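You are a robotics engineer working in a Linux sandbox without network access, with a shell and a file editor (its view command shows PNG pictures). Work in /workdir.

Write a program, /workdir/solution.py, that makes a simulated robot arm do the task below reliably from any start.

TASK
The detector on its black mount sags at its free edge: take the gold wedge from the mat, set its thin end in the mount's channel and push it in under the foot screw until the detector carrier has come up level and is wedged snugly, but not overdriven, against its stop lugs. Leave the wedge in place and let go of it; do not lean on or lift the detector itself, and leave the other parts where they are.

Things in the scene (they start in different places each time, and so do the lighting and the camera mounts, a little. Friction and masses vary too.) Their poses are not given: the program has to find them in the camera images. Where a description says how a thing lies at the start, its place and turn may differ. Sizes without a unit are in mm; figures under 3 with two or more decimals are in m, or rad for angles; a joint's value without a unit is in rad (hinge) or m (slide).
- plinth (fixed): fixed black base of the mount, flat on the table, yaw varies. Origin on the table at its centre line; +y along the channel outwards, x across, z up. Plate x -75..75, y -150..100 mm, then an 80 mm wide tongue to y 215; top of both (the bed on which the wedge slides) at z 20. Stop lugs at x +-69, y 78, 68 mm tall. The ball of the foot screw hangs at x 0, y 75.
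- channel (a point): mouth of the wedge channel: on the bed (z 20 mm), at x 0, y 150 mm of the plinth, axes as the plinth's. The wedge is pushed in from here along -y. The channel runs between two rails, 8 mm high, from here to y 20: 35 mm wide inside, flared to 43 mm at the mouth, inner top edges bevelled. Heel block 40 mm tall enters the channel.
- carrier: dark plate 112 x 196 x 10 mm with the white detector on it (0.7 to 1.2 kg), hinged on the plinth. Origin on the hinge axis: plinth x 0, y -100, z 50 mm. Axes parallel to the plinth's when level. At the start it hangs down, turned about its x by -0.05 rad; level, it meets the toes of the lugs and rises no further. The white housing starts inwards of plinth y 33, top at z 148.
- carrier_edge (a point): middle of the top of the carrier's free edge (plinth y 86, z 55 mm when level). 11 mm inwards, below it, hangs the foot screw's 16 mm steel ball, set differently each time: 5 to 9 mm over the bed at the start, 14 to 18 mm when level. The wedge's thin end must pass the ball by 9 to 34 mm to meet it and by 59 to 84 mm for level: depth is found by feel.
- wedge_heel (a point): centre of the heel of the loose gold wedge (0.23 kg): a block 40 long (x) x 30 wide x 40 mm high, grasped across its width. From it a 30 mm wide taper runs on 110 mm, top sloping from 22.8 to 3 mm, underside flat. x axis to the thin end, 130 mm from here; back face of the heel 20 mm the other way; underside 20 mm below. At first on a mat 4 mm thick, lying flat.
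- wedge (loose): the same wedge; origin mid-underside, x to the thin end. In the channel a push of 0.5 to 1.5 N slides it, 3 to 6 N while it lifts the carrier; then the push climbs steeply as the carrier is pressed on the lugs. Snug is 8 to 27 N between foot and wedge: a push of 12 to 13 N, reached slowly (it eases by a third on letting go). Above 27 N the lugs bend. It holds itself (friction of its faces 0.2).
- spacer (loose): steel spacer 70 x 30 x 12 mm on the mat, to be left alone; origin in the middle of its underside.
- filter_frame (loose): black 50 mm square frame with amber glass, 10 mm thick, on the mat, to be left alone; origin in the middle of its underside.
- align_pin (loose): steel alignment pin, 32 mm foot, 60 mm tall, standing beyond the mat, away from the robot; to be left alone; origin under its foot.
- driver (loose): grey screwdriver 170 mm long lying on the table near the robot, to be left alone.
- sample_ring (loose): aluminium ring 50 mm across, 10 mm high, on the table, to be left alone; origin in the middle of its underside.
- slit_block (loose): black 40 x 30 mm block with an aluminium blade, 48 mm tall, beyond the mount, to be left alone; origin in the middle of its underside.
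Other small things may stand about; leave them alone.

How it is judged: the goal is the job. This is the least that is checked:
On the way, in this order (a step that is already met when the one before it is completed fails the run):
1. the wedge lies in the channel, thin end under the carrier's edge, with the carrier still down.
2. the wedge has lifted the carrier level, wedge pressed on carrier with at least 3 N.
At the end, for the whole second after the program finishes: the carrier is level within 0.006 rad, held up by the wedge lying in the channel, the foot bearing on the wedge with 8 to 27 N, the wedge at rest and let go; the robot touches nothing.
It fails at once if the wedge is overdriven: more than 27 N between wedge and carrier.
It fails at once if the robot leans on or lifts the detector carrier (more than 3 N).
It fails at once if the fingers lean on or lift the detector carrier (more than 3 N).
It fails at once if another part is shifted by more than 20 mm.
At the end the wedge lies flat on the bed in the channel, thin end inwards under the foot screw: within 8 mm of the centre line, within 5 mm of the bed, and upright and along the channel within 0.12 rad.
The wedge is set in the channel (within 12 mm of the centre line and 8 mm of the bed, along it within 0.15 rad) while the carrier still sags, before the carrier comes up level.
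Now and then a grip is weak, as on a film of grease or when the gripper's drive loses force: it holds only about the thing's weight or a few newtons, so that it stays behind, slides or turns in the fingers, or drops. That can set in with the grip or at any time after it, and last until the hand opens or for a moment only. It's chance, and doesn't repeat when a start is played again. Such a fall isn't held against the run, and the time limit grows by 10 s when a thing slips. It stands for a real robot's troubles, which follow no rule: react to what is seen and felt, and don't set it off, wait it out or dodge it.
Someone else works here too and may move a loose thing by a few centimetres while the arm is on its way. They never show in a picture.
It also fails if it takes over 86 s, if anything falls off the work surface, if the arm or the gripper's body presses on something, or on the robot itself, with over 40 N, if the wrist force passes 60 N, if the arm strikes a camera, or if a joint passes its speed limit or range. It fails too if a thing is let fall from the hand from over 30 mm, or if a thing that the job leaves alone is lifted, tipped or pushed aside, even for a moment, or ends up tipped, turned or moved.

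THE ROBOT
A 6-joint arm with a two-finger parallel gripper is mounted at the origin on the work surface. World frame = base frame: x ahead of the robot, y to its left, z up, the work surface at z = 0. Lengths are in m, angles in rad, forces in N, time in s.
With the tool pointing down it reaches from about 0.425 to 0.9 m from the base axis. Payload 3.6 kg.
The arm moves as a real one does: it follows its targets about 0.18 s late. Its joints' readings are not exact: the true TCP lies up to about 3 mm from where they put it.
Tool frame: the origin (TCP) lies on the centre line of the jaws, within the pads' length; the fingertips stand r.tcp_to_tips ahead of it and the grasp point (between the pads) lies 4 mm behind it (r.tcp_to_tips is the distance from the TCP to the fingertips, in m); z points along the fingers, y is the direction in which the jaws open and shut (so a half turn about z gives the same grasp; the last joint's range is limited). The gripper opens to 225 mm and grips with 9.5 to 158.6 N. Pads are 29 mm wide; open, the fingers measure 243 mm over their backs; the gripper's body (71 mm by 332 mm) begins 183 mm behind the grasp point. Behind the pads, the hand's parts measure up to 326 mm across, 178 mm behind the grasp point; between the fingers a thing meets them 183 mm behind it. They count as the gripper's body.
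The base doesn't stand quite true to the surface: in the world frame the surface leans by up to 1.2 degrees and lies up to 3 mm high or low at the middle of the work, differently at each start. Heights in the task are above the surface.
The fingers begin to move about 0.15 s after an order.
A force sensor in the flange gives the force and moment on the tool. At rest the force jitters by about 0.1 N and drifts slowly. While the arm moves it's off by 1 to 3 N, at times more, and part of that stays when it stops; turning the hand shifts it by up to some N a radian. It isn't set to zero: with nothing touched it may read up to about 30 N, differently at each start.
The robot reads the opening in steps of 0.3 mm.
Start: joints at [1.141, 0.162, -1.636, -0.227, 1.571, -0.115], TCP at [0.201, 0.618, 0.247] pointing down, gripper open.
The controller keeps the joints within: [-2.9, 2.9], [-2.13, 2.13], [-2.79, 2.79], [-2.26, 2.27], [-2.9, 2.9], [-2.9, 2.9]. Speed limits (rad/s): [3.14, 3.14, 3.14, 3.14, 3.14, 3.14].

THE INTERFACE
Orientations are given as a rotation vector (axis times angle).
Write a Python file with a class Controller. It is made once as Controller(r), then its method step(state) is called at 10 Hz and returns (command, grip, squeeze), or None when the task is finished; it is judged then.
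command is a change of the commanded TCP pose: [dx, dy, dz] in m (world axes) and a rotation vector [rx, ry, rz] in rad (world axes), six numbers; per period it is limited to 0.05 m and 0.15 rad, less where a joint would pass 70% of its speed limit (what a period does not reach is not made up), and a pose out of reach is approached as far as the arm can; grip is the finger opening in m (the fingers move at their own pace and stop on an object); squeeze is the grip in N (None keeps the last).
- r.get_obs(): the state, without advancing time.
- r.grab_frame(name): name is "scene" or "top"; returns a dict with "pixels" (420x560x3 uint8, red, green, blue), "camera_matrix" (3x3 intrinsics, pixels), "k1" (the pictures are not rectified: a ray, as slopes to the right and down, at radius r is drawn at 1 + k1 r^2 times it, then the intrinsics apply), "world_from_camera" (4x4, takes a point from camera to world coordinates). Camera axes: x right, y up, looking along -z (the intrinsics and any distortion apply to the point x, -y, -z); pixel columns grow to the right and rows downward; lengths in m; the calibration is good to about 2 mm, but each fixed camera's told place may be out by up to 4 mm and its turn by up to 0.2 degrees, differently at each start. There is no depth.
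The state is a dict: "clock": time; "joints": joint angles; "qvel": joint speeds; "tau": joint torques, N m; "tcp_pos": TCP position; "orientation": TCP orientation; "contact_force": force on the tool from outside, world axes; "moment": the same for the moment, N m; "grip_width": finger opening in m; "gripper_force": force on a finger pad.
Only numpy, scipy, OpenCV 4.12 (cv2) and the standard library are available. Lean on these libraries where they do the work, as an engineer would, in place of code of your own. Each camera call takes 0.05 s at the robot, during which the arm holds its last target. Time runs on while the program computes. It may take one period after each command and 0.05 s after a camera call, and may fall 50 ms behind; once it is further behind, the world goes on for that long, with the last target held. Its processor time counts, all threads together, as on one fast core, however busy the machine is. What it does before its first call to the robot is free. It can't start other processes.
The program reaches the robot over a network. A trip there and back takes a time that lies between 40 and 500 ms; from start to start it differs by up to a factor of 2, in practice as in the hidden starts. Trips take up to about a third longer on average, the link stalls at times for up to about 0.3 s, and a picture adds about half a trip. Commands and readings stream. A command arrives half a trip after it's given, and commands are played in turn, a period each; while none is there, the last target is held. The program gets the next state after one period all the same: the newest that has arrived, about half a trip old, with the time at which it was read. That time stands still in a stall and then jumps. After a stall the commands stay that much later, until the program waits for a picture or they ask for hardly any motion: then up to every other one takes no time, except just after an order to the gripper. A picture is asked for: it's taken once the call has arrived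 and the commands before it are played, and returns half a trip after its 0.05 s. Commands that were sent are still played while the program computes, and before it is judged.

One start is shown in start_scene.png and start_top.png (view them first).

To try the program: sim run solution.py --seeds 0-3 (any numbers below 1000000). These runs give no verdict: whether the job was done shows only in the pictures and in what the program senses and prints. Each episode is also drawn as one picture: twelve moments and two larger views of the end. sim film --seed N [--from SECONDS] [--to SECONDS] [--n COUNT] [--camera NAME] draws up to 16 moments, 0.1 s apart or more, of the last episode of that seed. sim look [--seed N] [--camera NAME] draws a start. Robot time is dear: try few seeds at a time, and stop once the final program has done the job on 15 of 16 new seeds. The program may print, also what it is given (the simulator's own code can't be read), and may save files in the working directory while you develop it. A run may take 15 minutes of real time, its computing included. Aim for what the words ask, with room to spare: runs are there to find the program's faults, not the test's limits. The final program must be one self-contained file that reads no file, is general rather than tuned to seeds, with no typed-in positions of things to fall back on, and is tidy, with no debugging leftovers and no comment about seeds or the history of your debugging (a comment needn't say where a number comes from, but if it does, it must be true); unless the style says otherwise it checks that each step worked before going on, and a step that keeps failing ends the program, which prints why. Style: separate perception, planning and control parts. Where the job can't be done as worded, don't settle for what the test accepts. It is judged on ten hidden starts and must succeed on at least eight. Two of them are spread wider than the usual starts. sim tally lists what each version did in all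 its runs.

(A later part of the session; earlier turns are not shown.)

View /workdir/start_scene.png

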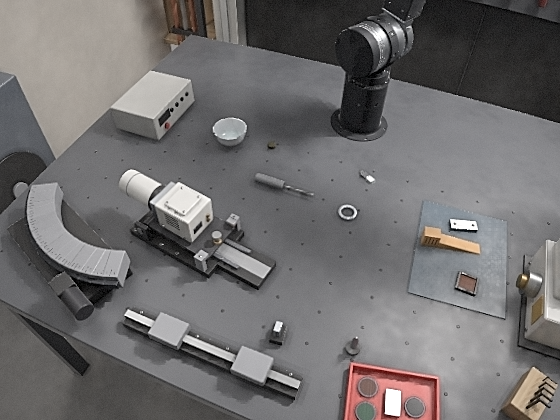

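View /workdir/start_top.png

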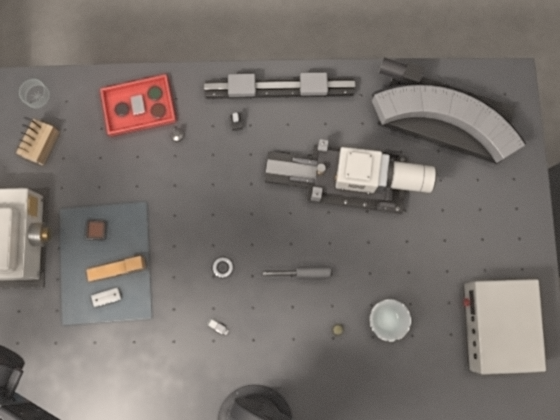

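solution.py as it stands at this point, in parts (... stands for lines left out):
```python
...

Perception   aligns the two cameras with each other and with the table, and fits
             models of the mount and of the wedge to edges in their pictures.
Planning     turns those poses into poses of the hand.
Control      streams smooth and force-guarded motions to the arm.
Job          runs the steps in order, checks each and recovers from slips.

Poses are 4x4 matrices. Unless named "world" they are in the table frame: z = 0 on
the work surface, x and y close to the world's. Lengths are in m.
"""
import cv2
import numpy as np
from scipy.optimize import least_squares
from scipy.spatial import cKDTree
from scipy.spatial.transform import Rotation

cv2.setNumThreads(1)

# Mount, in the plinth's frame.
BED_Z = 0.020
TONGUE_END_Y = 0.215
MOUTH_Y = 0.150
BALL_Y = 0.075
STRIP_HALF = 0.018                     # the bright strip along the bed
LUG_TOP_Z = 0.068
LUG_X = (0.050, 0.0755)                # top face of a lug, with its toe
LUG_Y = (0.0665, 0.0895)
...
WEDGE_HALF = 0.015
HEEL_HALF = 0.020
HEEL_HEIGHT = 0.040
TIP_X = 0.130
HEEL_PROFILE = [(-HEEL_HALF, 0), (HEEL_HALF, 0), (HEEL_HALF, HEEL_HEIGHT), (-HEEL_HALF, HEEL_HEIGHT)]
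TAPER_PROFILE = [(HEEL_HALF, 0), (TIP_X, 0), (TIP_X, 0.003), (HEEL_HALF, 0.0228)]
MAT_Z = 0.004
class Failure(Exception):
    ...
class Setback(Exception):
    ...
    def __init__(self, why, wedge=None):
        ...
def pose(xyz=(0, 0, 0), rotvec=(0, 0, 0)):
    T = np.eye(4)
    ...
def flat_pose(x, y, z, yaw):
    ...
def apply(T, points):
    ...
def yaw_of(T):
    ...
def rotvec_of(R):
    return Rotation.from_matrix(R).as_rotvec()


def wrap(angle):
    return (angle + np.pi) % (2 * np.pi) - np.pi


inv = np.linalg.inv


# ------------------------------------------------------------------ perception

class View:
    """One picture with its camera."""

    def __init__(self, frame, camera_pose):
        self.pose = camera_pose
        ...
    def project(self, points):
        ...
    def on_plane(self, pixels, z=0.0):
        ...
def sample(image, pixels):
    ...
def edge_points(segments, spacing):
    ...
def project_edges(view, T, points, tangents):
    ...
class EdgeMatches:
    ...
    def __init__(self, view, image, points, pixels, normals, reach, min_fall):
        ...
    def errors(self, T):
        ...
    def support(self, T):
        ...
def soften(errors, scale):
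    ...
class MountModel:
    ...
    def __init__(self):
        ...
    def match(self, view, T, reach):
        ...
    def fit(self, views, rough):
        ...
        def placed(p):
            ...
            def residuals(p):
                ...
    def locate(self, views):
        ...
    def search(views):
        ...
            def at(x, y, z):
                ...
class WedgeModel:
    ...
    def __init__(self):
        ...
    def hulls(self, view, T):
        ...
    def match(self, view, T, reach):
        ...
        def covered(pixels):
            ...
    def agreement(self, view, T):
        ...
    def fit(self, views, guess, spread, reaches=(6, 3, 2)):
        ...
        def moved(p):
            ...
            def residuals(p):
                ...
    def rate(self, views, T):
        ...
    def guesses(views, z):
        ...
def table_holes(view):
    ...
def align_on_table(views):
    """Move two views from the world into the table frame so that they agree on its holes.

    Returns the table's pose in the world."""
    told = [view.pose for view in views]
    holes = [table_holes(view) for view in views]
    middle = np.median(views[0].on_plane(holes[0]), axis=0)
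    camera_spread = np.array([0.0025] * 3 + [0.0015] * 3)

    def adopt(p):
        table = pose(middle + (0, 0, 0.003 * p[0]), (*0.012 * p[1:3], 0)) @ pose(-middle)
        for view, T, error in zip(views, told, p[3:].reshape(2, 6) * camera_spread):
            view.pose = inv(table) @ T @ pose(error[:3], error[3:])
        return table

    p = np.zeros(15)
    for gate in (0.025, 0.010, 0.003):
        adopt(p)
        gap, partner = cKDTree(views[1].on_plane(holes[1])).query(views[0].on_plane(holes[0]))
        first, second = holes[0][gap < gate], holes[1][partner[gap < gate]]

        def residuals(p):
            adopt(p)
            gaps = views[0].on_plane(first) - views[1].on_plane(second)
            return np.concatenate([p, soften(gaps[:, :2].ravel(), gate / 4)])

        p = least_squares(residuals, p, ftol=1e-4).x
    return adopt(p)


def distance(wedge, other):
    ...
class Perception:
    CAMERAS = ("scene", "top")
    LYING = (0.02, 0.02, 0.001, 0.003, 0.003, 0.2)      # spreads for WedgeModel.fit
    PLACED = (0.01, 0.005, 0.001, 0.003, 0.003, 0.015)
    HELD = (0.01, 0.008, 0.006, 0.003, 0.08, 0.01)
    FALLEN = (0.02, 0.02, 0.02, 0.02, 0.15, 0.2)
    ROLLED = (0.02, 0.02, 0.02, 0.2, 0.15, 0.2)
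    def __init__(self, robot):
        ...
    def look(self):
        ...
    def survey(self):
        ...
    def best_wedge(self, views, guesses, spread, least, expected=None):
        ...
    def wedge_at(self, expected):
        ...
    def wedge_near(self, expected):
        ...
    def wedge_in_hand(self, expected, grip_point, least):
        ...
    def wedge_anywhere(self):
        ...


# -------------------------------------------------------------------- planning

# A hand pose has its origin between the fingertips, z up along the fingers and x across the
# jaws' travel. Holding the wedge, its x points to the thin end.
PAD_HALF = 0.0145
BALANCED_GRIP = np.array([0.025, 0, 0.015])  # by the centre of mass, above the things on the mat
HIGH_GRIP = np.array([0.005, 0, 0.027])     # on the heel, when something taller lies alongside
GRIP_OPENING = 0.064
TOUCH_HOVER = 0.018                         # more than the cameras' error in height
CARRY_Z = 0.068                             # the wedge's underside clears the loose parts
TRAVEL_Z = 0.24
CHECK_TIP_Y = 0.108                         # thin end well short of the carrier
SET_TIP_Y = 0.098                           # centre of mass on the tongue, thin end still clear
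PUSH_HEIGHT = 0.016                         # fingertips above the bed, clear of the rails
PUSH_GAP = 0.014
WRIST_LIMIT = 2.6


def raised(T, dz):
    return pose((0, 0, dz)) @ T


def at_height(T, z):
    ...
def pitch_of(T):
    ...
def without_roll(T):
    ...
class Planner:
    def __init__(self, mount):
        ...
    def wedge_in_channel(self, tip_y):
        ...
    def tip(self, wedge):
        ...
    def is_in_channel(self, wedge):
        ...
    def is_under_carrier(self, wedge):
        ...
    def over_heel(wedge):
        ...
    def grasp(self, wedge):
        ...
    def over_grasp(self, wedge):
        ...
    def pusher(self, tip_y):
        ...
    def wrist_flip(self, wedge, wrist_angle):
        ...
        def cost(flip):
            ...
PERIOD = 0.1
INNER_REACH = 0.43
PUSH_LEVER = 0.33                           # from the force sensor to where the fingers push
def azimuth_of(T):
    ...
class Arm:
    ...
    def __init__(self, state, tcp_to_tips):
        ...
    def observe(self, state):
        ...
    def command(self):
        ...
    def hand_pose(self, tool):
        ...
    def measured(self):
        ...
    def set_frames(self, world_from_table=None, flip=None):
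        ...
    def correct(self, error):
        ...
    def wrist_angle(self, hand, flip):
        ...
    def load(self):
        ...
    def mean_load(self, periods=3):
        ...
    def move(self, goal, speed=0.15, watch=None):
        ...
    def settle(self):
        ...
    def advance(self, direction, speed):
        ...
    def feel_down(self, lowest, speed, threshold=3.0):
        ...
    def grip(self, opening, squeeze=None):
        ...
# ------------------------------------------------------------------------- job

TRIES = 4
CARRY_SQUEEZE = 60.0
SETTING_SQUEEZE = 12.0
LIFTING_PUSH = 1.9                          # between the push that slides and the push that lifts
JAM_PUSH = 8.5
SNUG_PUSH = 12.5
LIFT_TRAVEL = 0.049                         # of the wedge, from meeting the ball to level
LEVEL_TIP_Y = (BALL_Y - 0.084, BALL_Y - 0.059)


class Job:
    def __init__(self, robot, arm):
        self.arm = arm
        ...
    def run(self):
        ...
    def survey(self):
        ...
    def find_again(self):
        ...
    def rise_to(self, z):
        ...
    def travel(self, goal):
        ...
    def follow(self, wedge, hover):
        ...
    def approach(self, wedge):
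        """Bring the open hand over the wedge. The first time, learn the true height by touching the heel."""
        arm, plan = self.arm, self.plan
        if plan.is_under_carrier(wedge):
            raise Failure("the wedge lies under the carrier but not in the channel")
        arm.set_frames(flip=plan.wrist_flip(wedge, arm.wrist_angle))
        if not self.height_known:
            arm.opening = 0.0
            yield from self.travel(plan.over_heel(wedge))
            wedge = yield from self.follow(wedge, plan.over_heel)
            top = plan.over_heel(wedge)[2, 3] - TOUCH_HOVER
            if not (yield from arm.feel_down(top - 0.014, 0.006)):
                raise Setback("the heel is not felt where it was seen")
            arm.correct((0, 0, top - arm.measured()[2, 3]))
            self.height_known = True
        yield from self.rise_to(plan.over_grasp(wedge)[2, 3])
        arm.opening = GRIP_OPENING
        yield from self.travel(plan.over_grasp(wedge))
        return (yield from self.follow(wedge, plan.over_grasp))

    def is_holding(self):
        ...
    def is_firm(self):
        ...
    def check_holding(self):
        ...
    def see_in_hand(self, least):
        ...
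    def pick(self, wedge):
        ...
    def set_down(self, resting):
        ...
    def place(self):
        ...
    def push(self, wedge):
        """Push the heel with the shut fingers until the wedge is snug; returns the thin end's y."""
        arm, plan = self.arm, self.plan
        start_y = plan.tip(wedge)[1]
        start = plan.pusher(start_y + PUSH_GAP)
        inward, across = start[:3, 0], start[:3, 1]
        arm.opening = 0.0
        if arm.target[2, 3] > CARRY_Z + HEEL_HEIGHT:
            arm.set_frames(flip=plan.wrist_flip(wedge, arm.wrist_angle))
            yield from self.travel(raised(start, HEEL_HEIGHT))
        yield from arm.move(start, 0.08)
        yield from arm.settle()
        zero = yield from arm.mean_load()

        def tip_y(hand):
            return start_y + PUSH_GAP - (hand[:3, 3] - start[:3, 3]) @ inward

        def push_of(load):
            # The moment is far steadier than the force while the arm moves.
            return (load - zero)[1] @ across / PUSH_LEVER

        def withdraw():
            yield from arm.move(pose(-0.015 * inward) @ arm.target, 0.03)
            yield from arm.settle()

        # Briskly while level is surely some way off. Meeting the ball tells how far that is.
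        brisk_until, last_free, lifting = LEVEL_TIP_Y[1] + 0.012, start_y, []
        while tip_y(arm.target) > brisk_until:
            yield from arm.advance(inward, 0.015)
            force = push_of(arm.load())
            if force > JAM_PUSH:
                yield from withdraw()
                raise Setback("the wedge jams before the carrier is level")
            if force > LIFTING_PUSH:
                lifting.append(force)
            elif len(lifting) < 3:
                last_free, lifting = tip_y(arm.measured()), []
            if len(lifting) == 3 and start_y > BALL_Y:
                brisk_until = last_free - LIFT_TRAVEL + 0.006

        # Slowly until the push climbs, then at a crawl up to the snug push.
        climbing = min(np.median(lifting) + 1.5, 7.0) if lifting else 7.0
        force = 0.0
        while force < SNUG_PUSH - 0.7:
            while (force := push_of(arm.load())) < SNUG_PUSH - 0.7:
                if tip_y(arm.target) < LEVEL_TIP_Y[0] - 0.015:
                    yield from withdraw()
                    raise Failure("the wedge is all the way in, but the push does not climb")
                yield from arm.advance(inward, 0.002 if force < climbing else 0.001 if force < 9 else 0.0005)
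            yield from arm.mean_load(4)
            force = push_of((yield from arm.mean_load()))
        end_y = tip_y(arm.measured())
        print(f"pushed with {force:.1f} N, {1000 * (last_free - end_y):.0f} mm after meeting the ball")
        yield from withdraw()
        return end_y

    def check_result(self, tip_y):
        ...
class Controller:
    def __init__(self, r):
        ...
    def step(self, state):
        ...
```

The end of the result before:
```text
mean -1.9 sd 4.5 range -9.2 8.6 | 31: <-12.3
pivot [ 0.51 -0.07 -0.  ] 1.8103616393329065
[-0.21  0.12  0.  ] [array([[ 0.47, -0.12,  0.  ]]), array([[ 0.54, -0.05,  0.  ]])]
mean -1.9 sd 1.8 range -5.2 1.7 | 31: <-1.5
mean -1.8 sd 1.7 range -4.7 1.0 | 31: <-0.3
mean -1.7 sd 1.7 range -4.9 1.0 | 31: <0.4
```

```bash
cd /workdir; python3 - <<'E'
s=open('solution.py').read()
def rep(a,b):
    global s
    assert s.count(a)==1,(s.count(a),a)
    s=s.replace(a,b)
rep("    middle = np.median(views[0].on_plane(holes[0]), axis=0)\n","    # The table's height is known best at the middle of the work, where the cameras aim.\n    middle = np.mean([view.on_plane(view.centre[None])[0] for view in views], axis=0)\n")
rep("0.003 * p[0]","0.002 * p[0]")
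rep("TOUCH_HOVER = 0.018 ","TOUCH_HOVER = 0.013 ")
rep("top - 0.014, 0.006","top - 0.02, 0.005")
rep('''BALANCED_GRIP = np.array([0.025, 0, 0.015])  # by the centre of mass, above the things on the mat
HIGH_GRIP = np.array([0.005, 0, 0.027])     # on the heel, when something taller lies alongside
''','''BALANCED_GRIP = np.array([.025, 0, .015])   # by the centre of mass, above the things on the mat
HIGH_GRIP = np.array([.005, 0, .027])       # on the heel, when something taller lies alongside
''')
rep("PUSH_GAP = 0.014\n","PUSH_GAP = 0.014                            # between fingers and heel before the push\n")
rep("SNUG_PUSH = 12.5\n","SNUG_PUSH = 11.8                            # the arm's lag adds about 1 N\n")
s=s.replace("SNUG_PUSH - 0.7","SNUG_PUSH")
rep('''Poses are 4x4 matrices. Unless named "world" they are in the table frame: z = 0 on
the work surface, x and y close to the world's. Lengths are in m.''','''The wedge is gripped by its centre of mass, laid in the channel and let go. The shut
fingers then push on its heel, so that the wrist feels nothing but the push.

Poses are 4x4 matrices. Unless named "world" they are in the table frame: z = 0 on
the work surface, x and y close to the world's. Lengths are in m, forces in N.''')
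rep("inv = np.linalg.inv\n\n\n","")
rep("import numpy as np\n","import numpy as np\nfrom numpy.linalg import inv\n")
open('solution.py','w').write(s)
E
sed -n '1,/^# ---.* planning/p' solution.py; sim run solution.py --seeds 31
```

```text
"""Level the detector: set the gold wedge in the mount's channel and push it snug.

Perception   aligns the two cameras with each other and with the table, and fits
             models of the mount and of the wedge to edges in their pictures.
Planning     turns those poses into poses of the hand.
Control      streams smooth and force-guarded motions to the arm.
Job          runs the steps in order, checks each and recovers from slips.

The wedge is gripped by its centre of mass, laid in the channel and let go. The shut
fingers then push on its heel, so that the wrist feels nothing but the push.

Poses are 4x4 matrices. Unless named "world" they are in the table frame: z = 0 on
the work surface, x and y close to the world's. Lengths are in m, forces in N.
"""
import cv2
import numpy as np
from numpy.linalg import inv
from scipy.optimize import least_squares
from scipy.spatial import cKDTree
from scipy.spatial.transform import Rotation

cv2.setNumThreads(1)

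# Mount, in the plinth's frame.
BED_Z = 0.020
TONGUE_END_Y = 0.215
MOUTH_Y = 0.150
BALL_Y = 0.075
STRIP_HALF = 0.018                     # the bright strip along the bed
LUG_TOP_Z = 0.068
LUG_X = (0.050, 0.0755)                # top face of a lug, with its toe
LUG_Y = (0.0665, 0.0895)

# Wedge, in a frame on its underside below the heel's centre, x towards the thin end.
WEDGE_HALF = 0.015
HEEL_HALF = 0.020
HEEL_HEIGHT = 0.040
TIP_X = 0.130
HEEL_PROFILE = [(-HEEL_HALF, 0), (HEEL_HALF, 0), (HEEL_HALF, HEEL_HEIGHT), (-HEEL_HALF, HEEL_HEIGHT)]
TAPER_PROFILE = [(HEEL_HALF, 0), (TIP_X, 0), (TIP_X, 0.003), (HEEL_HALF, 0.0228)]
MAT_Z = 0.004


class Failure(Exception):
    """The job cannot go on."""


class Setback(Exception):
    """A step did not work; the job is taken up again from wherever the wedge is."""

    def __init__(self, why, wedge=None):
        super().__init__(why)
        self.wedge = wedge             # about where it lies, if that is known


def pose(xyz=(0, 0, 0), rotvec=(0, 0, 0)):
    T = np.eye(4)
    T[:3, :3] = cv2.Rodrigues(np.asarray(rotvec, float))[0]
    T[:3, 3] = xyz
    return T


def flat_pose(x, y, z, yaw):
    return pose((x, y, z), (0, 0, yaw))


def apply(T, points):
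    return np.asarray(points) @ T[:3, :3].T + T[:3, 3]


def yaw_of(T):
    return np.arctan2(T[1, 0], T[0, 0])


def rotvec_of(R):
    return Rotation.from_matrix(R).as_rotvec()


def wrap(angle):
    return (angle + np.pi) % (2 * np.pi) - np.pi


# ------------------------------------------------------------------ perception

class View:
    """One picture with its camera."""

    def __init__(self, frame, camera_pose):
        self.pose = camera_pose
        self.focal = np.diag(frame["camera_matrix"])[:2]
        self.centre = frame["camera_matrix"][:2, 2]
        self.k1 = frame["k1"]
        rgb = frame["pixels"].astype(np.float32)
        self.grey = rgb.mean(axis=2)
        self.warmth = rgb[..., 0] - rgb[..., 2]
        hue, saturation, _ = cv2.split(cv2.cvtColor(rgb / 255, cv2.COLOR_RGB2HSV))
        self.gold = ((hue > 21) & (hue < 62) & (saturation > 0.18) & (self.warmth > 32)).astype(np.uint8)

    def project(self, points):
        q = (points - self.pose[:3, 3]) @ self.pose[:3, :3]
        slopes = q[..., :2] * (1, -1) / -q[..., 2:]
        slopes = slopes * (1 + self.k1 * (slopes ** 2).sum(-1, keepdims=True))
        return slopes * self.focal + self.centre

    def on_plane(self, pixels, z=0.0):
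        """Where the rays through these pixels reach height z."""
        drawn = slopes = (pixels - self.centre) / self.focal
        for _ in range(6):
            slopes = drawn / (1 + self.k1 * (slopes ** 2).sum(-1, keepdims=True))
        rays = np.column_stack([slopes * (1, -1), -np.ones(len(slopes))]) @ self.pose[:3, :3].T
        return self.pose[:3, 3] + rays * (z - self.pose[2, 3]) / rays[:, 2:]


def sample(image, pixels):
    return cv2.remap(image, pixels.astype(np.float32), None, cv2.INTER_LINEAR,
                     borderMode=cv2.BORDER_REPLICATE)


def edge_points(segments, spacing):
    """Points along 3D segments, and the direction of the segment at each."""
    points, tangents = [], []
    for a, b in np.asarray(segments, float):
        length = np.linalg.norm(b - a)
        n = max(1, round(length / spacing))
        points.append(a + np.outer((np.arange(n) + 0.5) / n, b - a))
        tangents.append(np.tile((b - a) / length, (n, 1)))
    return np.vstack(points), np.vstack(tangents)


def project_edges(view, T, points, tangents):
    """Pixels of edge points, and the normals to the right of the edges' direction."""
    pixels = view.project(apply(T, points))
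    along = view.project(apply(T, points + 1e-3 * tangents)) - pixels
    along /= np.linalg.norm(along, axis=1, keepdims=True) + 1e-12
    return pixels, np.column_stack([-along[:, 1], along[:, 0]])


class EdgeMatches:
    """Model points paired with the steepest fall of an image along their normals."""

    def __init__(self, view, image, points, pixels, normals, reach, min_fall):
        step = 0.25
        offsets = np.arange(-reach - 1, reach + 1 + step / 2, step)
        profiles = sample(cv2.GaussianBlur(image, (0, 0), 0.7),
                          pixels[:, None] + offsets[:, None] * normals[:, None])
        fall = profiles[:, :-8] - profiles[:, 8:]
        offsets = offsets[4:-4]
        peak = fall.argmax(axis=1)
        found = (fall.max(axis=1) > min_fall) & (peak > 0) & (peak < len(offsets) - 1)
        weights = np.maximum(fall - 0.75 * fall.max(axis=1, keepdims=True), 0)
        weights *= np.abs(offsets - offsets[peak, None]) <= 1.25
        shift = (weights @ offsets)[found] / weights.sum(axis=1)[found]
        self.view, self.points, self.normals = view, points[found], normals[found]
        self.pixels = pixels[found] + shift[:, None] * self.normals
        self.sought = max(len(points), 1)

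    def errors(self, T):
        return ((self.view.project(apply(T, self.points)) - self.pixels) * self.normals).sum(axis=1)

    def support(self, T):
        """Share of the model's points that lie on an edge."""
        return np.count_nonzero(np.abs(self.errors(T)) < 0.9) / self.sought


def soften(errors, scale):
    """Residuals whose sum of squares is a Cauchy loss, so that outliers count little."""
    return np.sign(errors) * np.sqrt(np.log1p((errors / scale) ** 2))


class MountModel:
    """The bright strip and the lugs' tops against the black of the mount."""

    def __init__(self):
        w, end, z = STRIP_HALF, TONGUE_END_Y, BED_Z
        segments = [[(w, MOUTH_Y + 0.004, z), (w, end - 0.003, z)],
                    [(w - 0.003, end, z), (0.003 - w, end, z)],
                    [(-w, end - 0.003, z), (-w, MOUTH_Y + 0.004, z)]]
        self.n_strip = len(edge_points(segments, 0.003)[0])
        for x0, x1 in (LUG_X, (-LUG_X[1], -LUG_X[0])):
            (y0, y1), z, m = LUG_Y, LUG_TOP_Z, 0.004
            segments += [[(x0 + m, y0, z), (x1 - m, y0, z)], [(x1, y0 + m, z), (x1, y1 - m, z)],
                         [(x1 - m, y1, z), (x0 + m, y1, z)], [(x0, y1 - m, z), (x0, y0 + m, z)]]
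        self.points, self.tangents = edge_points(segments, 0.003)

    def match(self, view, T, reach):
        outward = np.cross(self.tangents, (0, 0, 1))
        sight = apply(inv(T), view.pose[:3, 3]) - self.points
        # A lug's edge is lost against its own bright side where the camera sees that side.
        clear = (outward * sight).sum(axis=1) < 0.05 * sight[:, 2]
        clear[:self.n_strip] = True
        points = self.points[clear]
        pixels, normals = project_edges(view, T, points, self.tangents[clear])
        return EdgeMatches(view, view.grey, points, pixels, normals, reach, 8)

    def fit(self, views, rough):
        """Refine x, y and yaw; returns the edges' support and the pose."""
        def placed(p):
            return flat_pose(p[0], p[1], 0, p[2])

        p = np.array(rough)
        for reach in (6, 4, 2.5, 2):
            matches = [self.match(view, placed(p), reach) for view in views]

            def residuals(p):
                return np.concatenate([p - rough] + [soften(m.errors(placed(p)), reach / 4) for m in matches])

            p = least_squares(residuals, p, x_scale=(0.01, 0.01, 0.1), ftol=1e-4).x
        return np.mean([m.support(placed(p)) for m in matches]), placed(p)

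    def locate(self, views):
        support, T = max((self.fit(views, rough) for rough in self.search(views)), key=lambda fit: fit[0])
        return T if support > 0.55 else None

    @staticmethod
    def search(views):
        """Rough poses (x, y, yaw): where the mount's pattern of light and dark shows best."""
        cell, margin = 0.004, 80
        axis = np.arange(-1.25, 1.25, cell)
        gx, gy = np.meshgrid(axis[axis > -0.1], axis, indexing="ij")
        logs = [np.log(cv2.GaussianBlur(v.grey, (0, 0), 1) + 10) for v in views]
        layers = {}
        for z in (BED_Z, 0.05, LUG_TOP_Z, 0.11, 0.14):
            grid = np.dstack([gx, gy, np.full_like(gx, z)])
            layers[z] = np.array([sample(image, v.project(grid)) for v, image in zip(views, logs)])
        rows, cols = np.subtract(gx.shape, 2 * margin)
        peaks = []
        for yaw in np.arange(-np.pi, np.pi, 0.06):
            c, s = np.cos(yaw), np.sin(yaw)

            def at(x, y, z):
                i, j = margin + round((c * x - s * y) / cell), margin + round((s * x + c * y) / cell)
                return layers[z][:, i:i + rows, j:j + cols]

            dark = (at(0.03, 0.185, BED_Z) + at(-0.03, 0.185, BED_Z)) / 2
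            housing = at(0, -0.01, 0.14)
            contrasts = [at(0.3 * x, y, BED_Z) - at(x, y, BED_Z) for x in (-0.028, 0.028) for y in (0.165, 0.205)]
            contrasts += [at(x, 0.078, LUG_TOP_Z) - at(0.5 * x, 0.07, 0.05) for x in (-0.065, 0.065)]
            contrasts += [housing - dark - 0.5, at(0, -0.13, 0.11) - dark - 0.5,
                          housing - at(0, 0.185, BED_Z) + 0.4]
            score = sum(np.minimum(contrast, 0.35) for contrast in contrasts).sum(axis=0)
            i, j = np.unravel_index(score.argmax(), score.shape)
            peaks.append((score[i, j], gx[i + margin, 0], gy[0, j + margin], yaw))
        return [np.array(peak[1:]) for peak in sorted(peaks, reverse=True)[:10]]


class WedgeModel:
    """The wedge's outline against everything that is not gold."""

    def __init__(self):
        self.pieces = [np.array([(x, y, z) for x, z in profile for y in (-WEDGE_HALF, WEDGE_HALF)])
                       for profile in (HEEL_PROFILE, TAPER_PROFILE)]
        outline = [HEEL_PROFILE[0], *TAPER_PROFILE[1:], *HEEL_PROFILE[2:]]
        segments = []
        for (x, z), (x1, z1) in zip(outline, outline[1:] + outline[:1]):
            segments.append([(x, -WEDGE_HALF, z), (x, WEDGE_HALF, z)])
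            segments += [[(x, y, z), (x1, y, z1)] for y in (-WEDGE_HALF, WEDGE_HALF)]
        self.points, self.tangents = edge_points(segments, 0.004)

    def hulls(self, view, T):
        return [cv2.convexHull(view.project(apply(T, piece)).astype(np.float32)) for piece in self.pieces]

    def match(self, view, T, reach):
        hulls = self.hulls(view, T)

        def covered(pixels):
            return np.array([any(cv2.pointPolygonTest(h, p, False) > 0 for h in hulls) for p in pixels.tolist()])

        pixels, normals = project_edges(view, T, self.points, self.tangents)
        right, left = covered(pixels + 0.2 * normals), covered(pixels - 0.2 * normals)
        normals[right] *= -1
        rim = right != left
        return EdgeMatches(view, view.warmth, self.points[rim], pixels[rim], normals[rim], reach, 10)

    def agreement(self, view, T):
        """Share of the outline filled with gold, less the gold that spills around it."""
        mask = np.zeros_like(view.gold)
        for hull in self.hulls(view, T):
            cv2.fillConvexPoly(mask, np.round(hull * 16).astype(np.int32), 1, shift=4)
        core = cv2.erode(mask, np.ones((3, 3), np.uint8))
        ring = cv2.dilate(mask, np.ones((11, 11), np.uint8)) - cv2.dilate(mask, np.ones((3, 3), np.uint8))
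        return (np.count_nonzero(core & view.gold) - np.count_nonzero(ring & view.gold)) / max(np.count_nonzero(core), 1)

    def fit(self, views, guess, spread, reaches=(6, 3, 2)):
        """Refine a pose; spread is how far it may be out along and about its own axes."""
        spread = np.asarray(spread, float)

        def moved(p):
            return guess @ pose(p[:3] * spread[:3], p[3:] * spread[3:])

        p = np.zeros(6)
        for reach in reaches:
            matches = [self.match(view, moved(p), reach) for view in views]

            def residuals(p):
                T = moved(p)
                return np.concatenate([p] + [soften(m.errors(T), reach / 4) for m in matches])

            p = least_squares(residuals, p, ftol=1e-3).x
        return moved(p)

    def rate(self, views, T):
        """How well a pose explains the pictures, which may show only part of the wedge.

        Zero unless an end of the wedge is seen where the pose puts it."""
        matches = [self.match(view, T, 2) for view in views]
        on_edge = np.vstack([m.points[np.abs(m.errors(T)) < 0.9] for m in matches])
        if np.count_nonzero(np.isclose(on_edge[:, 0], TIP_X) | np.isclose(on_edge[:, 0], -HEEL_HALF)) < 5:
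            return 0.0
        return np.mean([self.agreement(view, T) + m.support(T) for view, m in zip(views, matches)]) / 2

    @staticmethod
    def guesses(views, z):
        """Poses at height z with an end of the wedge at an end of a long gold patch."""
        for view in views:
            _, labels, stats, _ = cv2.connectedComponentsWithStats(view.gold)
            for label in np.flatnonzero(stats[1:, cv2.CC_STAT_AREA] > 200) + 1:
                patch = view.on_plane(np.argwhere(labels == label)[:, ::-1], z + 0.012)[:, :2]
                centre = patch.mean(axis=0)
                axes = np.linalg.eigh(np.cov(patch.T))[1]
                width, length = np.ptp(patch @ axes, axis=0)
                if not (0.05 < length < 0.21 and width < 0.6 * length):
                    continue
                for direction in (axes[:, 1], -axes[:, 1]):
                    span = (patch - centre) @ direction
                    for heel in (span.max() - TIP_X, span.min() + HEEL_HALF):
                        yield flat_pose(*centre + heel * direction, z, np.arctan2(direction[1], direction[0]))


def table_holes(view):
    """Centres of the small dark spots on even ground: the table's mounting holes."""
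    grey = cv2.GaussianBlur(view.grey, (0, 0), 0.9)
    ground = cv2.medianBlur(view.grey.astype(np.uint8), 9).astype(np.float32)
    depth = 1 - grey / (ground + 1)
    kernel = np.ones((11, 11), np.uint8)
    even = cv2.morphologyEx(ground, cv2.MORPH_GRADIENT, kernel) < 0.15 * ground
    spots = []
    for row, col in np.argwhere((depth == cv2.dilate(depth, kernel)) & (depth > 0.07) & even):
        patch = depth[max(row - 2, 0):row + 3, max(col - 2, 0):col + 3]
        if patch.shape == (5, 5):
            m = cv2.moments(np.maximum(patch - 0.3 * depth[row, col], 0))
            spots.append((col - 2 + m["m10"] / m["m00"], row - 2 + m["m01"] / m["m00"]))
    return np.array(spots).reshape(-1, 2)


def align_on_table(views):
    """Move two views from the world into the table frame so that they agree on its holes.

    Returns the table's pose in the world."""
    told = [view.pose for view in views]
    holes = [table_holes(view) for view in views]
    # The table's height is known best at the middle of the work, where the cameras aim.
    middle = np.mean([view.on_plane(view.centre[None])[0] for view in views], axis=0)
    camera_spread = np.array([0.0025] * 3 + [0.0015] * 3)

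    def adopt(p):
        table = pose(middle + (0, 0, 0.002 * p[0]), (*0.012 * p[1:3], 0)) @ pose(-middle)
        for view, T, error in zip(views, told, p[3:].reshape(2, 6) * camera_spread):
            view.pose = inv(table) @ T @ pose(error[:3], error[3:])
        return table

    p = np.zeros(15)
    for gate in (0.025, 0.010, 0.003):
        adopt(p)
        gap, partner = cKDTree(views[1].on_plane(holes[1])).query(views[0].on_plane(holes[0]))
        first, second = holes[0][gap < gate], holes[1][partner[gap < gate]]

        def residuals(p):
            adopt(p)
            gaps = views[0].on_plane(first) - views[1].on_plane(second)
            return np.concatenate([p, soften(gaps[:, :2].ravel(), gate / 4)])

        p = least_squares(residuals, p, ftol=1e-4).x
    return adopt(p)


def distance(wedge, other):
    """How far apart two poses put either end of the wedge."""
    ends = [(0, 0, 0), (TIP_X, 0, 0)]
    return np.linalg.norm(apply(wedge, ends) - apply(other, ends), axis=1).max()


class Perception:
    CAMERAS = ("scene", "top")
    LYING = (0.02, 0.02, 0.001, 0.003, 0.003, 0.2)      # spreads for WedgeModel.fit
    PLACED = (0.01, 0.005, 0.001, 0.003, 0.003, 0.015)
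    HELD = (0.01, 0.008, 0.006, 0.003, 0.08, 0.01)
    FALLEN = (0.02, 0.02, 0.02, 0.02, 0.15, 0.2)
    ROLLED = (0.02, 0.02, 0.02, 0.2, 0.15, 0.2)

    def __init__(self, robot):
        self.robot = robot
        self.model = WedgeModel()
        self.cameras = {}              # corrected camera poses
        self.world_from_table = None

    def look(self):
        return [View(self.robot.grab_frame(name), self.cameras[name]) for name in self.CAMERAS]

    def survey(self):
        """Align the cameras; returns the poses of mount and wedge, None for what is not seen."""
        frames = [self.robot.grab_frame(name) for name in self.CAMERAS]
        views = [View(frame, np.asarray(frame["world_from_camera"])) for frame in frames]
        self.world_from_table = align_on_table(views)
        self.cameras = {name: view.pose for name, view in zip(self.CAMERAS, views)}
        wedge = self.best_wedge(views, self.model.guesses(views, MAT_Z), self.LYING, 0.6)
        return MountModel().locate(views), wedge

    def best_wedge(self, views, guesses, spread, least, expected=None):
        """The best fit if it rates above least; a fit from the expected pose gets the benefit of doubt."""
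        best = None
        for guess in ([] if expected is None else [expected]) + list(guesses):
            T = self.model.fit(views, guess, spread)
            rating = self.model.rate(views, T)
            if rating > least:
                best, least = T, rating + (0.06 if guess is expected else 0)
        return best

    def wedge_at(self, expected):
        """The wedge lying within a few millimetres of a pose."""
        return self.best_wedge(self.look(), [], self.PLACED, 0.18, expected)

    def wedge_near(self, expected):
        """The wedge under the hand: expected itself if it still lies there, else its pose nearby.

        A glimpse is enough to confirm the pose; a new one needs a good view."""
        views = self.look()
        same = self.model.fit(views, expected, self.PLACED)
        rating = self.model.rate(views, same) if distance(same, expected) < 0.005 else 0.0
        guesses = [T for T in self.model.guesses(views, expected[2, 3])
                   if np.linalg.norm(T[:3, 3] - expected[:3, 3]) < 0.07 and T[:3, 0] @ expected[:3, 0] > 0.5]
        other = self.best_wedge(views, [expected] + guesses, self.LYING, max(rating + 0.08, 0.35))
        if other is not None:
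            return other if distance(other, expected) > 0.005 else expected
        return expected if rating > 0.12 else None

    def wedge_in_hand(self, expected, grip_point, least):
        """The wedge between the fingers; it may have shifted, or turned about the grip point."""
        guesses = [expected @ pose(grip_point, (0, pitch, 0)) @ pose(-grip_point)
                   for pitch in (0.15, -0.15, 0.35, -0.35, 0.6, -0.6)]
        guesses += [expected @ pose((dx, 0, 0)) for dx in (-0.012, 0.012)]
        return self.best_wedge(self.look(), guesses, self.HELD, least, expected)

    def wedge_anywhere(self):
        """The wedge in clear view, on whatever it came to rest."""
        views = self.look()
        guesses = [T for z in (0.0, BED_Z) for T in self.model.guesses(views, z)]
        upright = self.best_wedge(views, guesses, self.FALLEN, 0.4)
        if upright is None:
            return None
        middle = np.array([0, 0, WEDGE_HALF])
        guesses = [upright @ pose(middle, (roll, 0, 0)) @ pose(-middle) for roll in (-1.5, -0.9, -0.4, 0.4, 0.9, 1.5)]
        rolled = self.best_wedge(views, guesses, self.ROLLED, self.model.rate(views, upright) + 0.05)
        return upright if rolled is None else rolled


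# -------------------------------------------------------------------- planning
seed 31: ran (56.12 s, 1.44 s of it while the program computed)
  peaks (forces smoothed over 0.04 s; joint_speed as a share of its limit): {'wrist_N': 13.77, 'joint_speed': 0.3}
  printed:
    pushed with 12.5 N, 51 mm after meeting the ball
    done: the thin end is 71 mm past the ball
seed 31 drawn, picture: /workdir/pics/film_49_31.png
1 run
```

```bash
cd /workdir; md5sum solution.py; sim run solution.py --seeds 100-115 | grep -v 'printed\|drawn'
```

```bash
cd /workdir; cat > lv.py <<'E'
from solution import *
import pickle,glob
out=[]
for fn in sorted(glob.glob('data/run_*.pkl')):
    log,fr,M,cams=pickle.load(open(fn,'rb'))
    if not any('check_result' in l['tag'] for l in log): continue
    a,b=View(fr[0][2],cams['scene']),View(fr[-2][2],cams['scene'])
    y,z=np.meshgrid(np.arange(-.05,.028,.001),np.arange(.07,.135,.001));P=np.dstack([0*y+.042,y,z])
    H=pose((0,-.1,.05))
    def I(v,ang):
        im=sample(v.grey,v.project(apply(M@H@pose(rotvec=(ang,0,0))@inv(H),P)));return cv2.GaussianBlur(im,(0,0),1.5)-cv2.GaussianBlur(im,(0,0),6)
    A=I(a,-.05);an=np.arange(-.06,.02,.0005);c=[np.corrcoef(A.ravel(),I(b,t).ravel())[0,1] for t in an]
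    out.append((an[np.argmax(c)],max(c)))
o=np.array(out);g=o[o[:,1]>.85];print(len(o),len(g),np.sort(g[:,0]).round(4))
E
python3 lv.py
```

```text
51b5db2f2878325632e937a9ead87d9b  solution.py
seed 100: ran (54.32 s, 1.14 s of it while the program computed)
  peaks (forces smoothed over 0.04 s; joint_speed as a share of its limit): {'wrist_N': 17.89, 'joint_speed': 0.35}
    pushed with 12.9 N, 51 mm after meeting the ball
    done: the thin end is 72 mm past the ball
seed 101: ran (58.68 s, 1.34 s of it while the program computed)
  peaks (forces smoothed over 0.04 s; joint_speed as a share of its limit): {'wrist_N': 24.44, 'joint_speed': 0.38}
    pushed with 12.4 N, 51 mm after meeting the ball
    done: the thin end is 76 mm past the ball
seed 102: ran (55.82 s, 1.44 s of it while the program computed)
  peaks (forces smoothed over 0.04 s; joint_speed as a share of its limit): {'wrist_N': 25.05, 'joint_speed': 0.36}
    pushed with 13.1 N, 51 mm after meeting the ball
    done: the thin end is 82 mm past the ball
seed 103: ran (55.62 s, 1.39 s of it while the program computed)
  peaks (forces smoothed over 0.04 s; joint_speed as a share of its limit): {'wrist_N': 18.68, 'joint_speed': 0.33}
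    pushed with 12.6 N, 51 mm after meeting the ball
    done: the thin end is 79 mm past the ball
seed 104: ran (57.03 s, 1.28 s of it while the program computed)
  peaks (forces smoothed over 0.04 s; joint_speed as a share of its limit): {'wrist_N': 23.47, 'joint_speed': 0.27}
    pushed with 12.5 N, 52 mm after meeting the ball
    done: the thin end is 82 mm past the ball
seed 105: ran (52.78 s, 1.2 s of it while the program computed)
  peaks (forces smoothed over 0.04 s; joint_speed as a share of its limit): {'wrist_N': 16.43, 'joint_speed': 0.27}
    pushed with 13.4 N, 52 mm after meeting the ball
    done: the thin end is 80 mm past the ball
seed 106: ran (55.06 s, 1.02 s of it while the program computed)
  peaks (forces smoothed over 0.04 s; joint_speed as a share of its limit): {'wrist_N': 21.39, 'joint_speed': 0.28}
    pushed with 12.1 N, 51 mm after meeting the ball
    done: the thin end is 66 mm past the ball
seed 107: ran (53.38 s, 1.31 s of it while the program computed)
  peaks (forces smoothed over 0.04 s; joint_speed as a share of its limit): {'wrist_N': 16.24, 'joint_speed': 0.27}
    pushed with 12.3 N, 52 mm after meeting the ball
    done: the thin end is 81 mm past the ball
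seed 108: ran (56.3 s, 1.24 s of it while the program computed)
  peaks (forces smoothed over 0.04 s; joint_speed as a share of its limit): {'wrist_N': 16.89, 'joint_speed': 0.35}
    pushed with 11.9 N, 51 mm after meeting the ball
    done: the thin end is 77 mm past the ball
seed 109: ran (56.88 s, 1.19 s of it while the program computed)
  peaks (forces smoothed over 0.04 s; joint_speed as a share of its limit): {'wrist_N': 22.44, 'joint_speed': 0.41}
    pushed with 12.9 N, 52 mm after meeting the ball
    done: the thin end is 79 mm past the ball
seed 110: ran (55.35 s, 1.34 s of it while the program computed)
  peaks (forces smoothed over 0.04 s; joint_speed as a share of its limit): {'wrist_N': 17.06, 'joint_speed': 0.24}
    pushed with 13.2 N, 51 mm after meeting the ball
    done: the thin end is 67 mm past the ball
seed 111: ran (54.89 s, 1.52 s of it while the program computed)
  peaks (forces smoothed over 0.04 s; joint_speed as a share of its limit): {'wrist_N': 22.21, 'joint_speed': 0.27}
    pushed with 12.5 N, 52 mm after meeting the ball
    done: the thin end is 74 mm past the ball
seed 112: ran (58.64 s, 1.47 s of it while the program computed)
  peaks (forces smoothed over 0.04 s; joint_speed as a share of its limit): {'wrist_N': 17.67, 'joint_speed': 0.35}
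    pushed with 12.0 N, 51 mm after meeting the ball
    done: the thin end is 81 mm past the ball
seed 113: ran (52.39 s, 1.35 s of it while the program computed)
  peaks (forces smoothed over 0.04 s; joint_speed as a share of its limit): {'wrist_N': 21.84, 'joint_speed': 0.28}
    pushed with 13.0 N, 51 mm after meeting the ball
    done: the thin end is 63 mm past the ball
seed 114: ran (53.1 s, 1.31 s of it while the program computed)
  peaks (forces smoothed over 0.04 s; joint_speed as a share of its limit): {'wrist_N': 16.37, 'joint_speed': 0.34}
    pushed with 12.4 N, 52 mm after meeting the ball
    done: the thin end is 64 mm past the ball
seed 115: ran (54.99 s, 1.36 s of it while the program computed)
  peaks (forces smoothed over 0.04 s; joint_speed as a share of its limit): {'wrist_N': 18.65, 'joint_speed': 0.26}
    pushed with 12.4 N, 52 mm after meeting the ball
    done: the thin end is 76 mm past the ball
16 run
```

```text
31 13 [-0.002  -0.0005  0.      0.0005  0.0005  0.0005  0.0015  0.003   0.003
  0.003   0.0035  0.0035  0.0045]
```

```bash
cd /workdir; sim tally; python3 - <<'E'
import cv2,glob,numpy as np
ims=[]
for s in range(100,116):
    im=cv2.imread(glob.glob('pics/film_*_%d.png'%s)[0]);a=im[:225,:300];b=im[450:675,900:1200]
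    g=lambda x:cv2.cvtColor(x,cv2.COLOR_BGR2GRAY)
    ims.append(cv2.resize(np.dstack([g(b),g(b),g(a)])[60:,50:290],None,fx=2,fy=2,interpolation=cv2.INTER_CUBIC))
cv2.imwrite('v.png',np.vstack([np.hstack(ims[i:i+4]) for i in range(0,16,4)]))
E
cp pics/film_*_105.png v2.png
```

View /workdir/v.png

View /workdir/v2.png

```text
version 1, cap.py: 12 runs, on seeds 0-11; peak wrist force 0 N, highest fall 0 mm, largest shift of a thing to be left alone 0 mm
version 2, e.py: 2 runs, on seeds 0-1; peak wrist force 41 N, highest fall 0 mm, largest shift of a thing to be left alone 0 mm
version 3, d.py: 4 runs, on seeds 0-3; peak wrist force 24 N, highest fall 0 mm, largest shift of a thing to be left alone 0 mm
version 4, d.py: 8 runs, on seeds 4-11; peak wrist force 35 N, highest fall 0 mm, largest shift of a thing to be left alone 0 mm
version 5, d_moved.py: 2 runs, on seeds 12-13; peak wrist force 25 N, highest fall 0 mm, largest shift of a thing to be left alone 0 mm
version 6, d_carry.py: 2 runs, on seeds 14-15; peak wrist force 27 N, highest fall 29 mm, largest shift of a thing to be left alone 12 mm
version 7, d_lift.py: 1 runs, on seeds 16; peak wrist force 24 N, highest fall 0 mm, largest shift of a thing to be left alone 0 mm
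version 8, d_late.py: 3 runs, on seeds 17-19; peak wrist force 24 N, highest fall 31 mm, largest shift of a thing to be left alone 0 mm
version 9, d_late.py: 2 runs, on seeds 20-21; peak wrist force 19 N, highest fall 29 mm, largest shift of a thing to be left alone 0 mm
version 10, d.py: 8 runs, on seeds 21-28; peak wrist force 29 N, highest fall 0 mm, largest shift of a thing to be left alone 0 mm
version 11, d_late.py: 4 runs, on seeds 29-32; peak wrist force 35 N, highest fall 28 mm, largest shift of a thing to be left alone 6 mm
version 12, solution.py as it stands: 17 runs, on seeds 31,100-115; peak wrist force 25 N, highest fall 0 mm, largest shift of a thing to be left alone 0 mm
```

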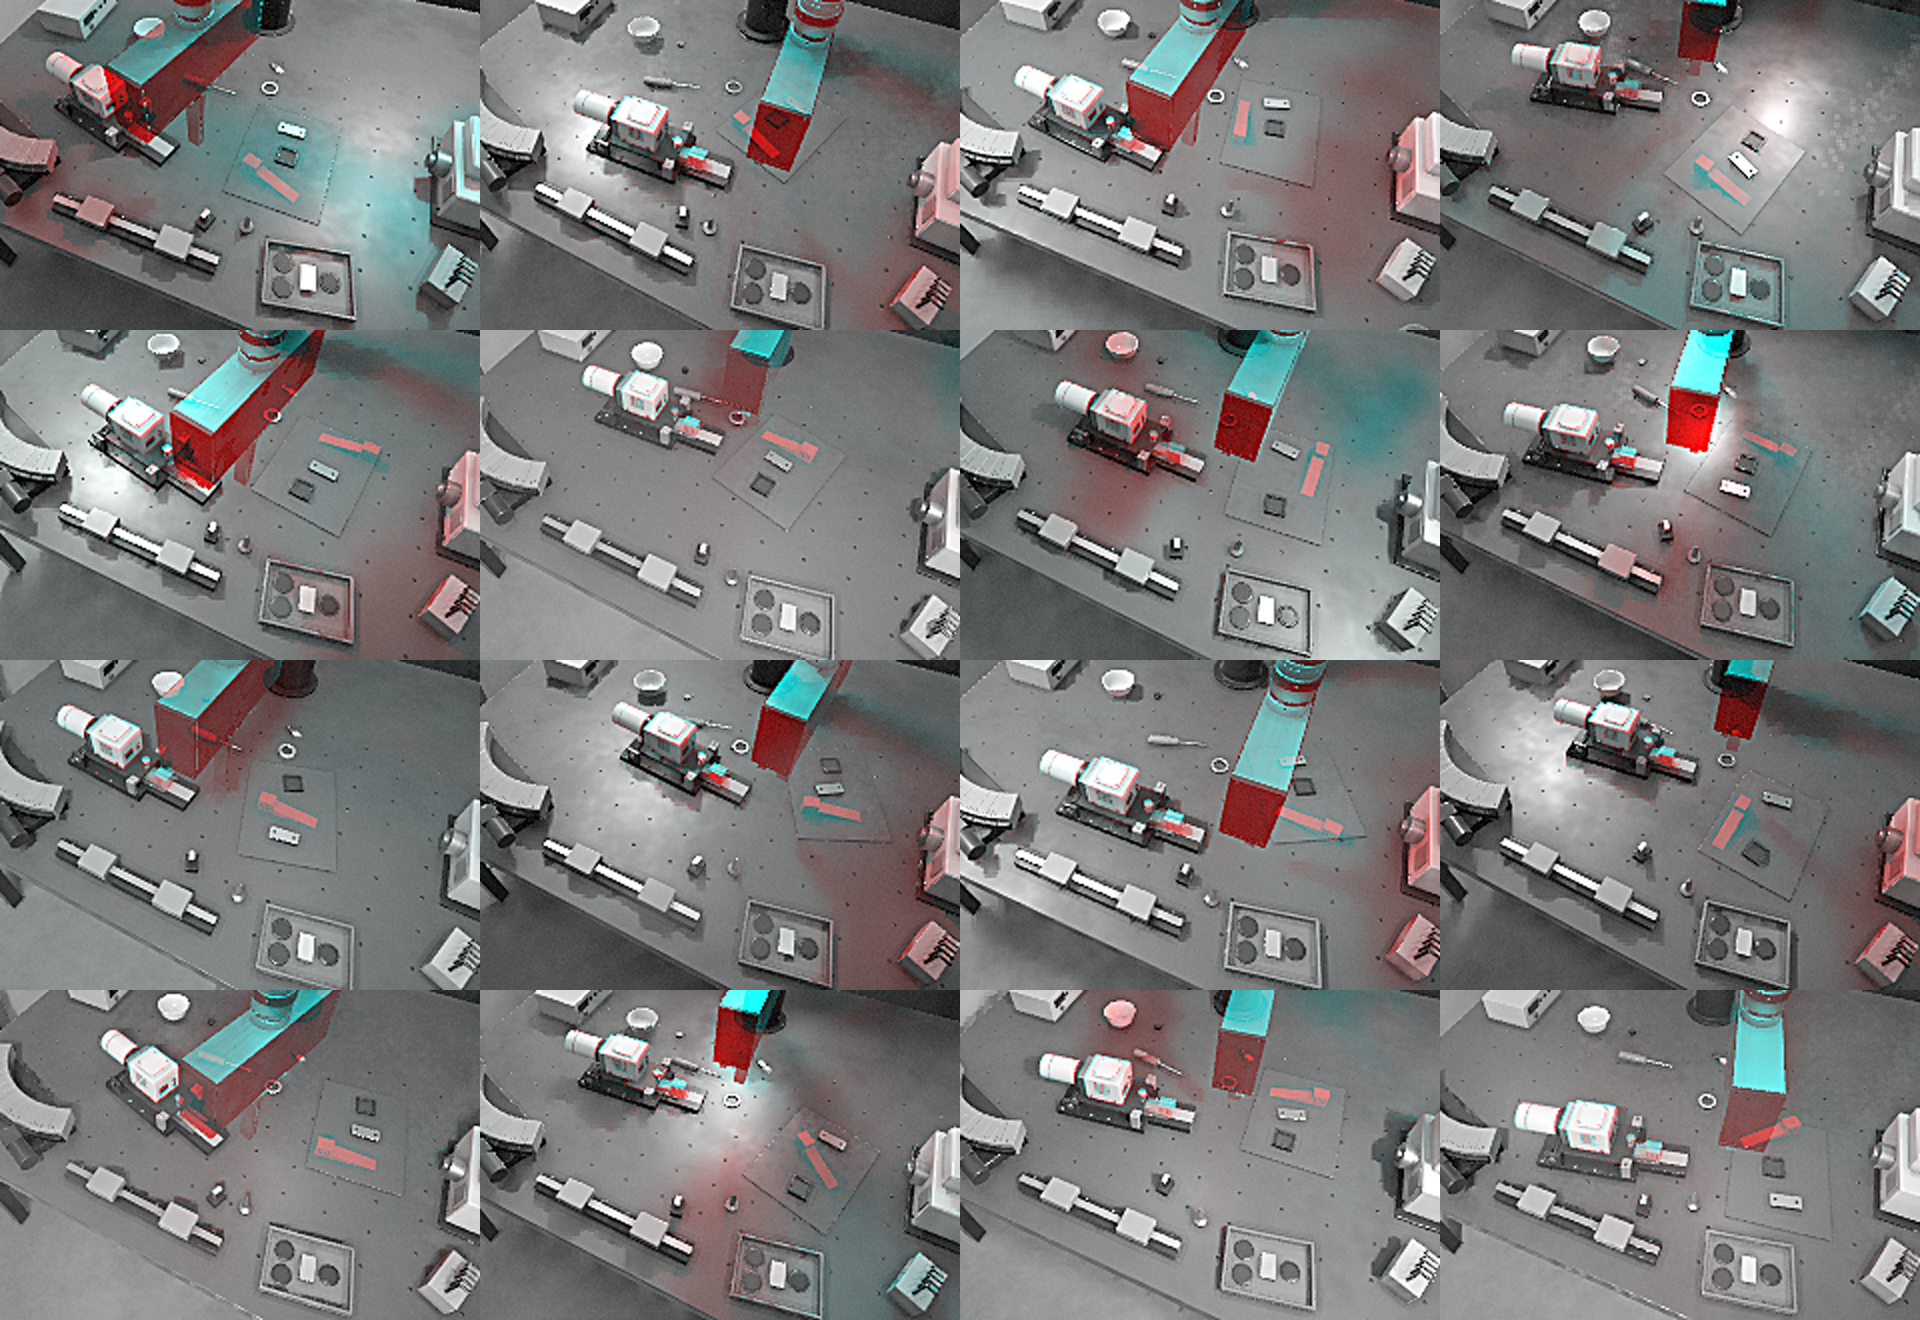

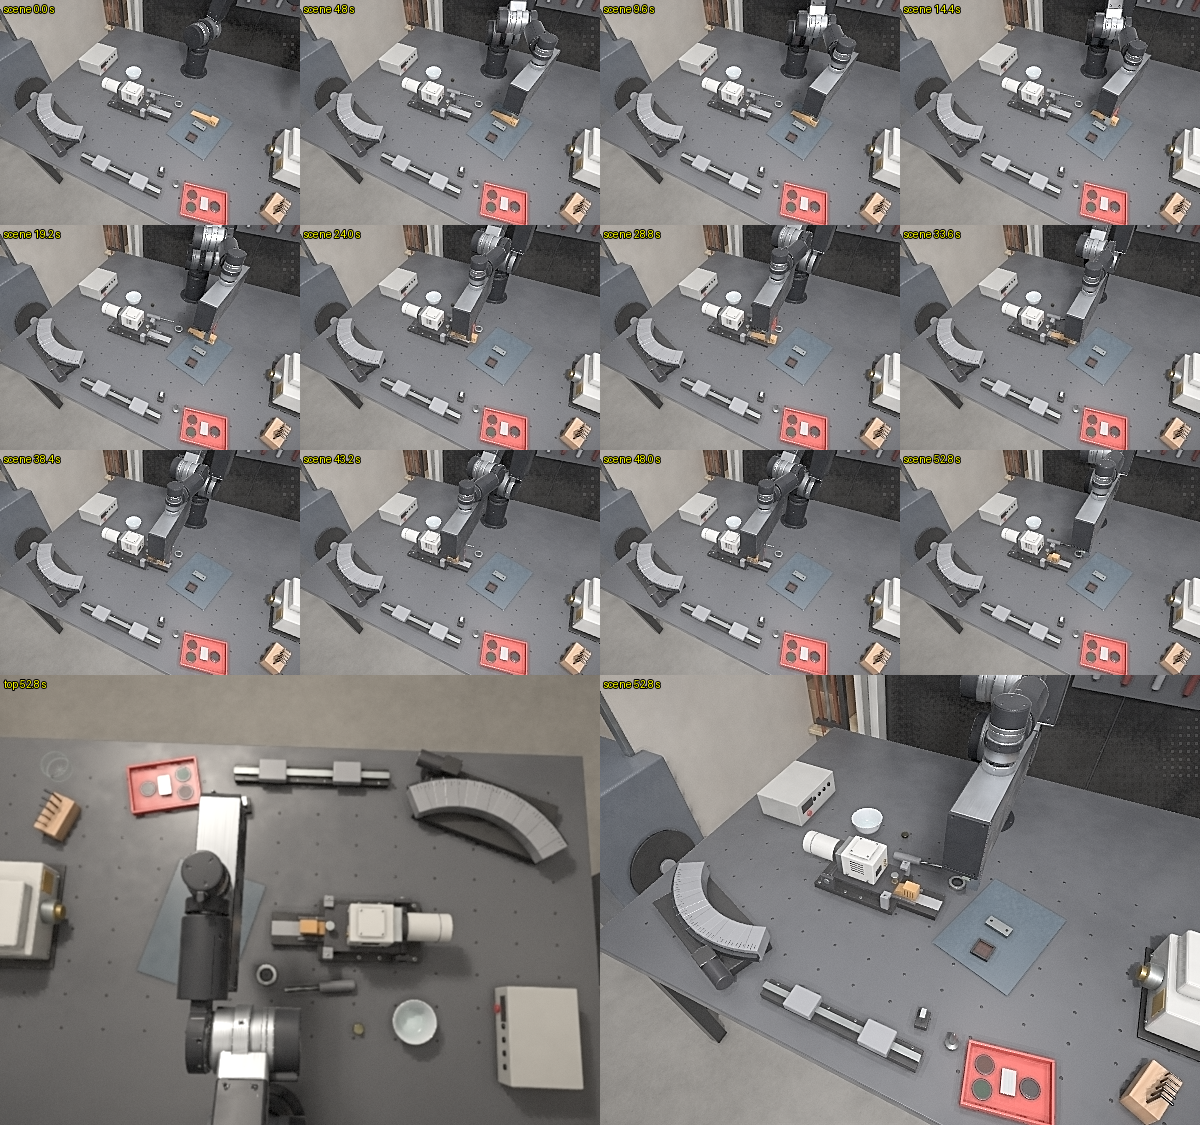

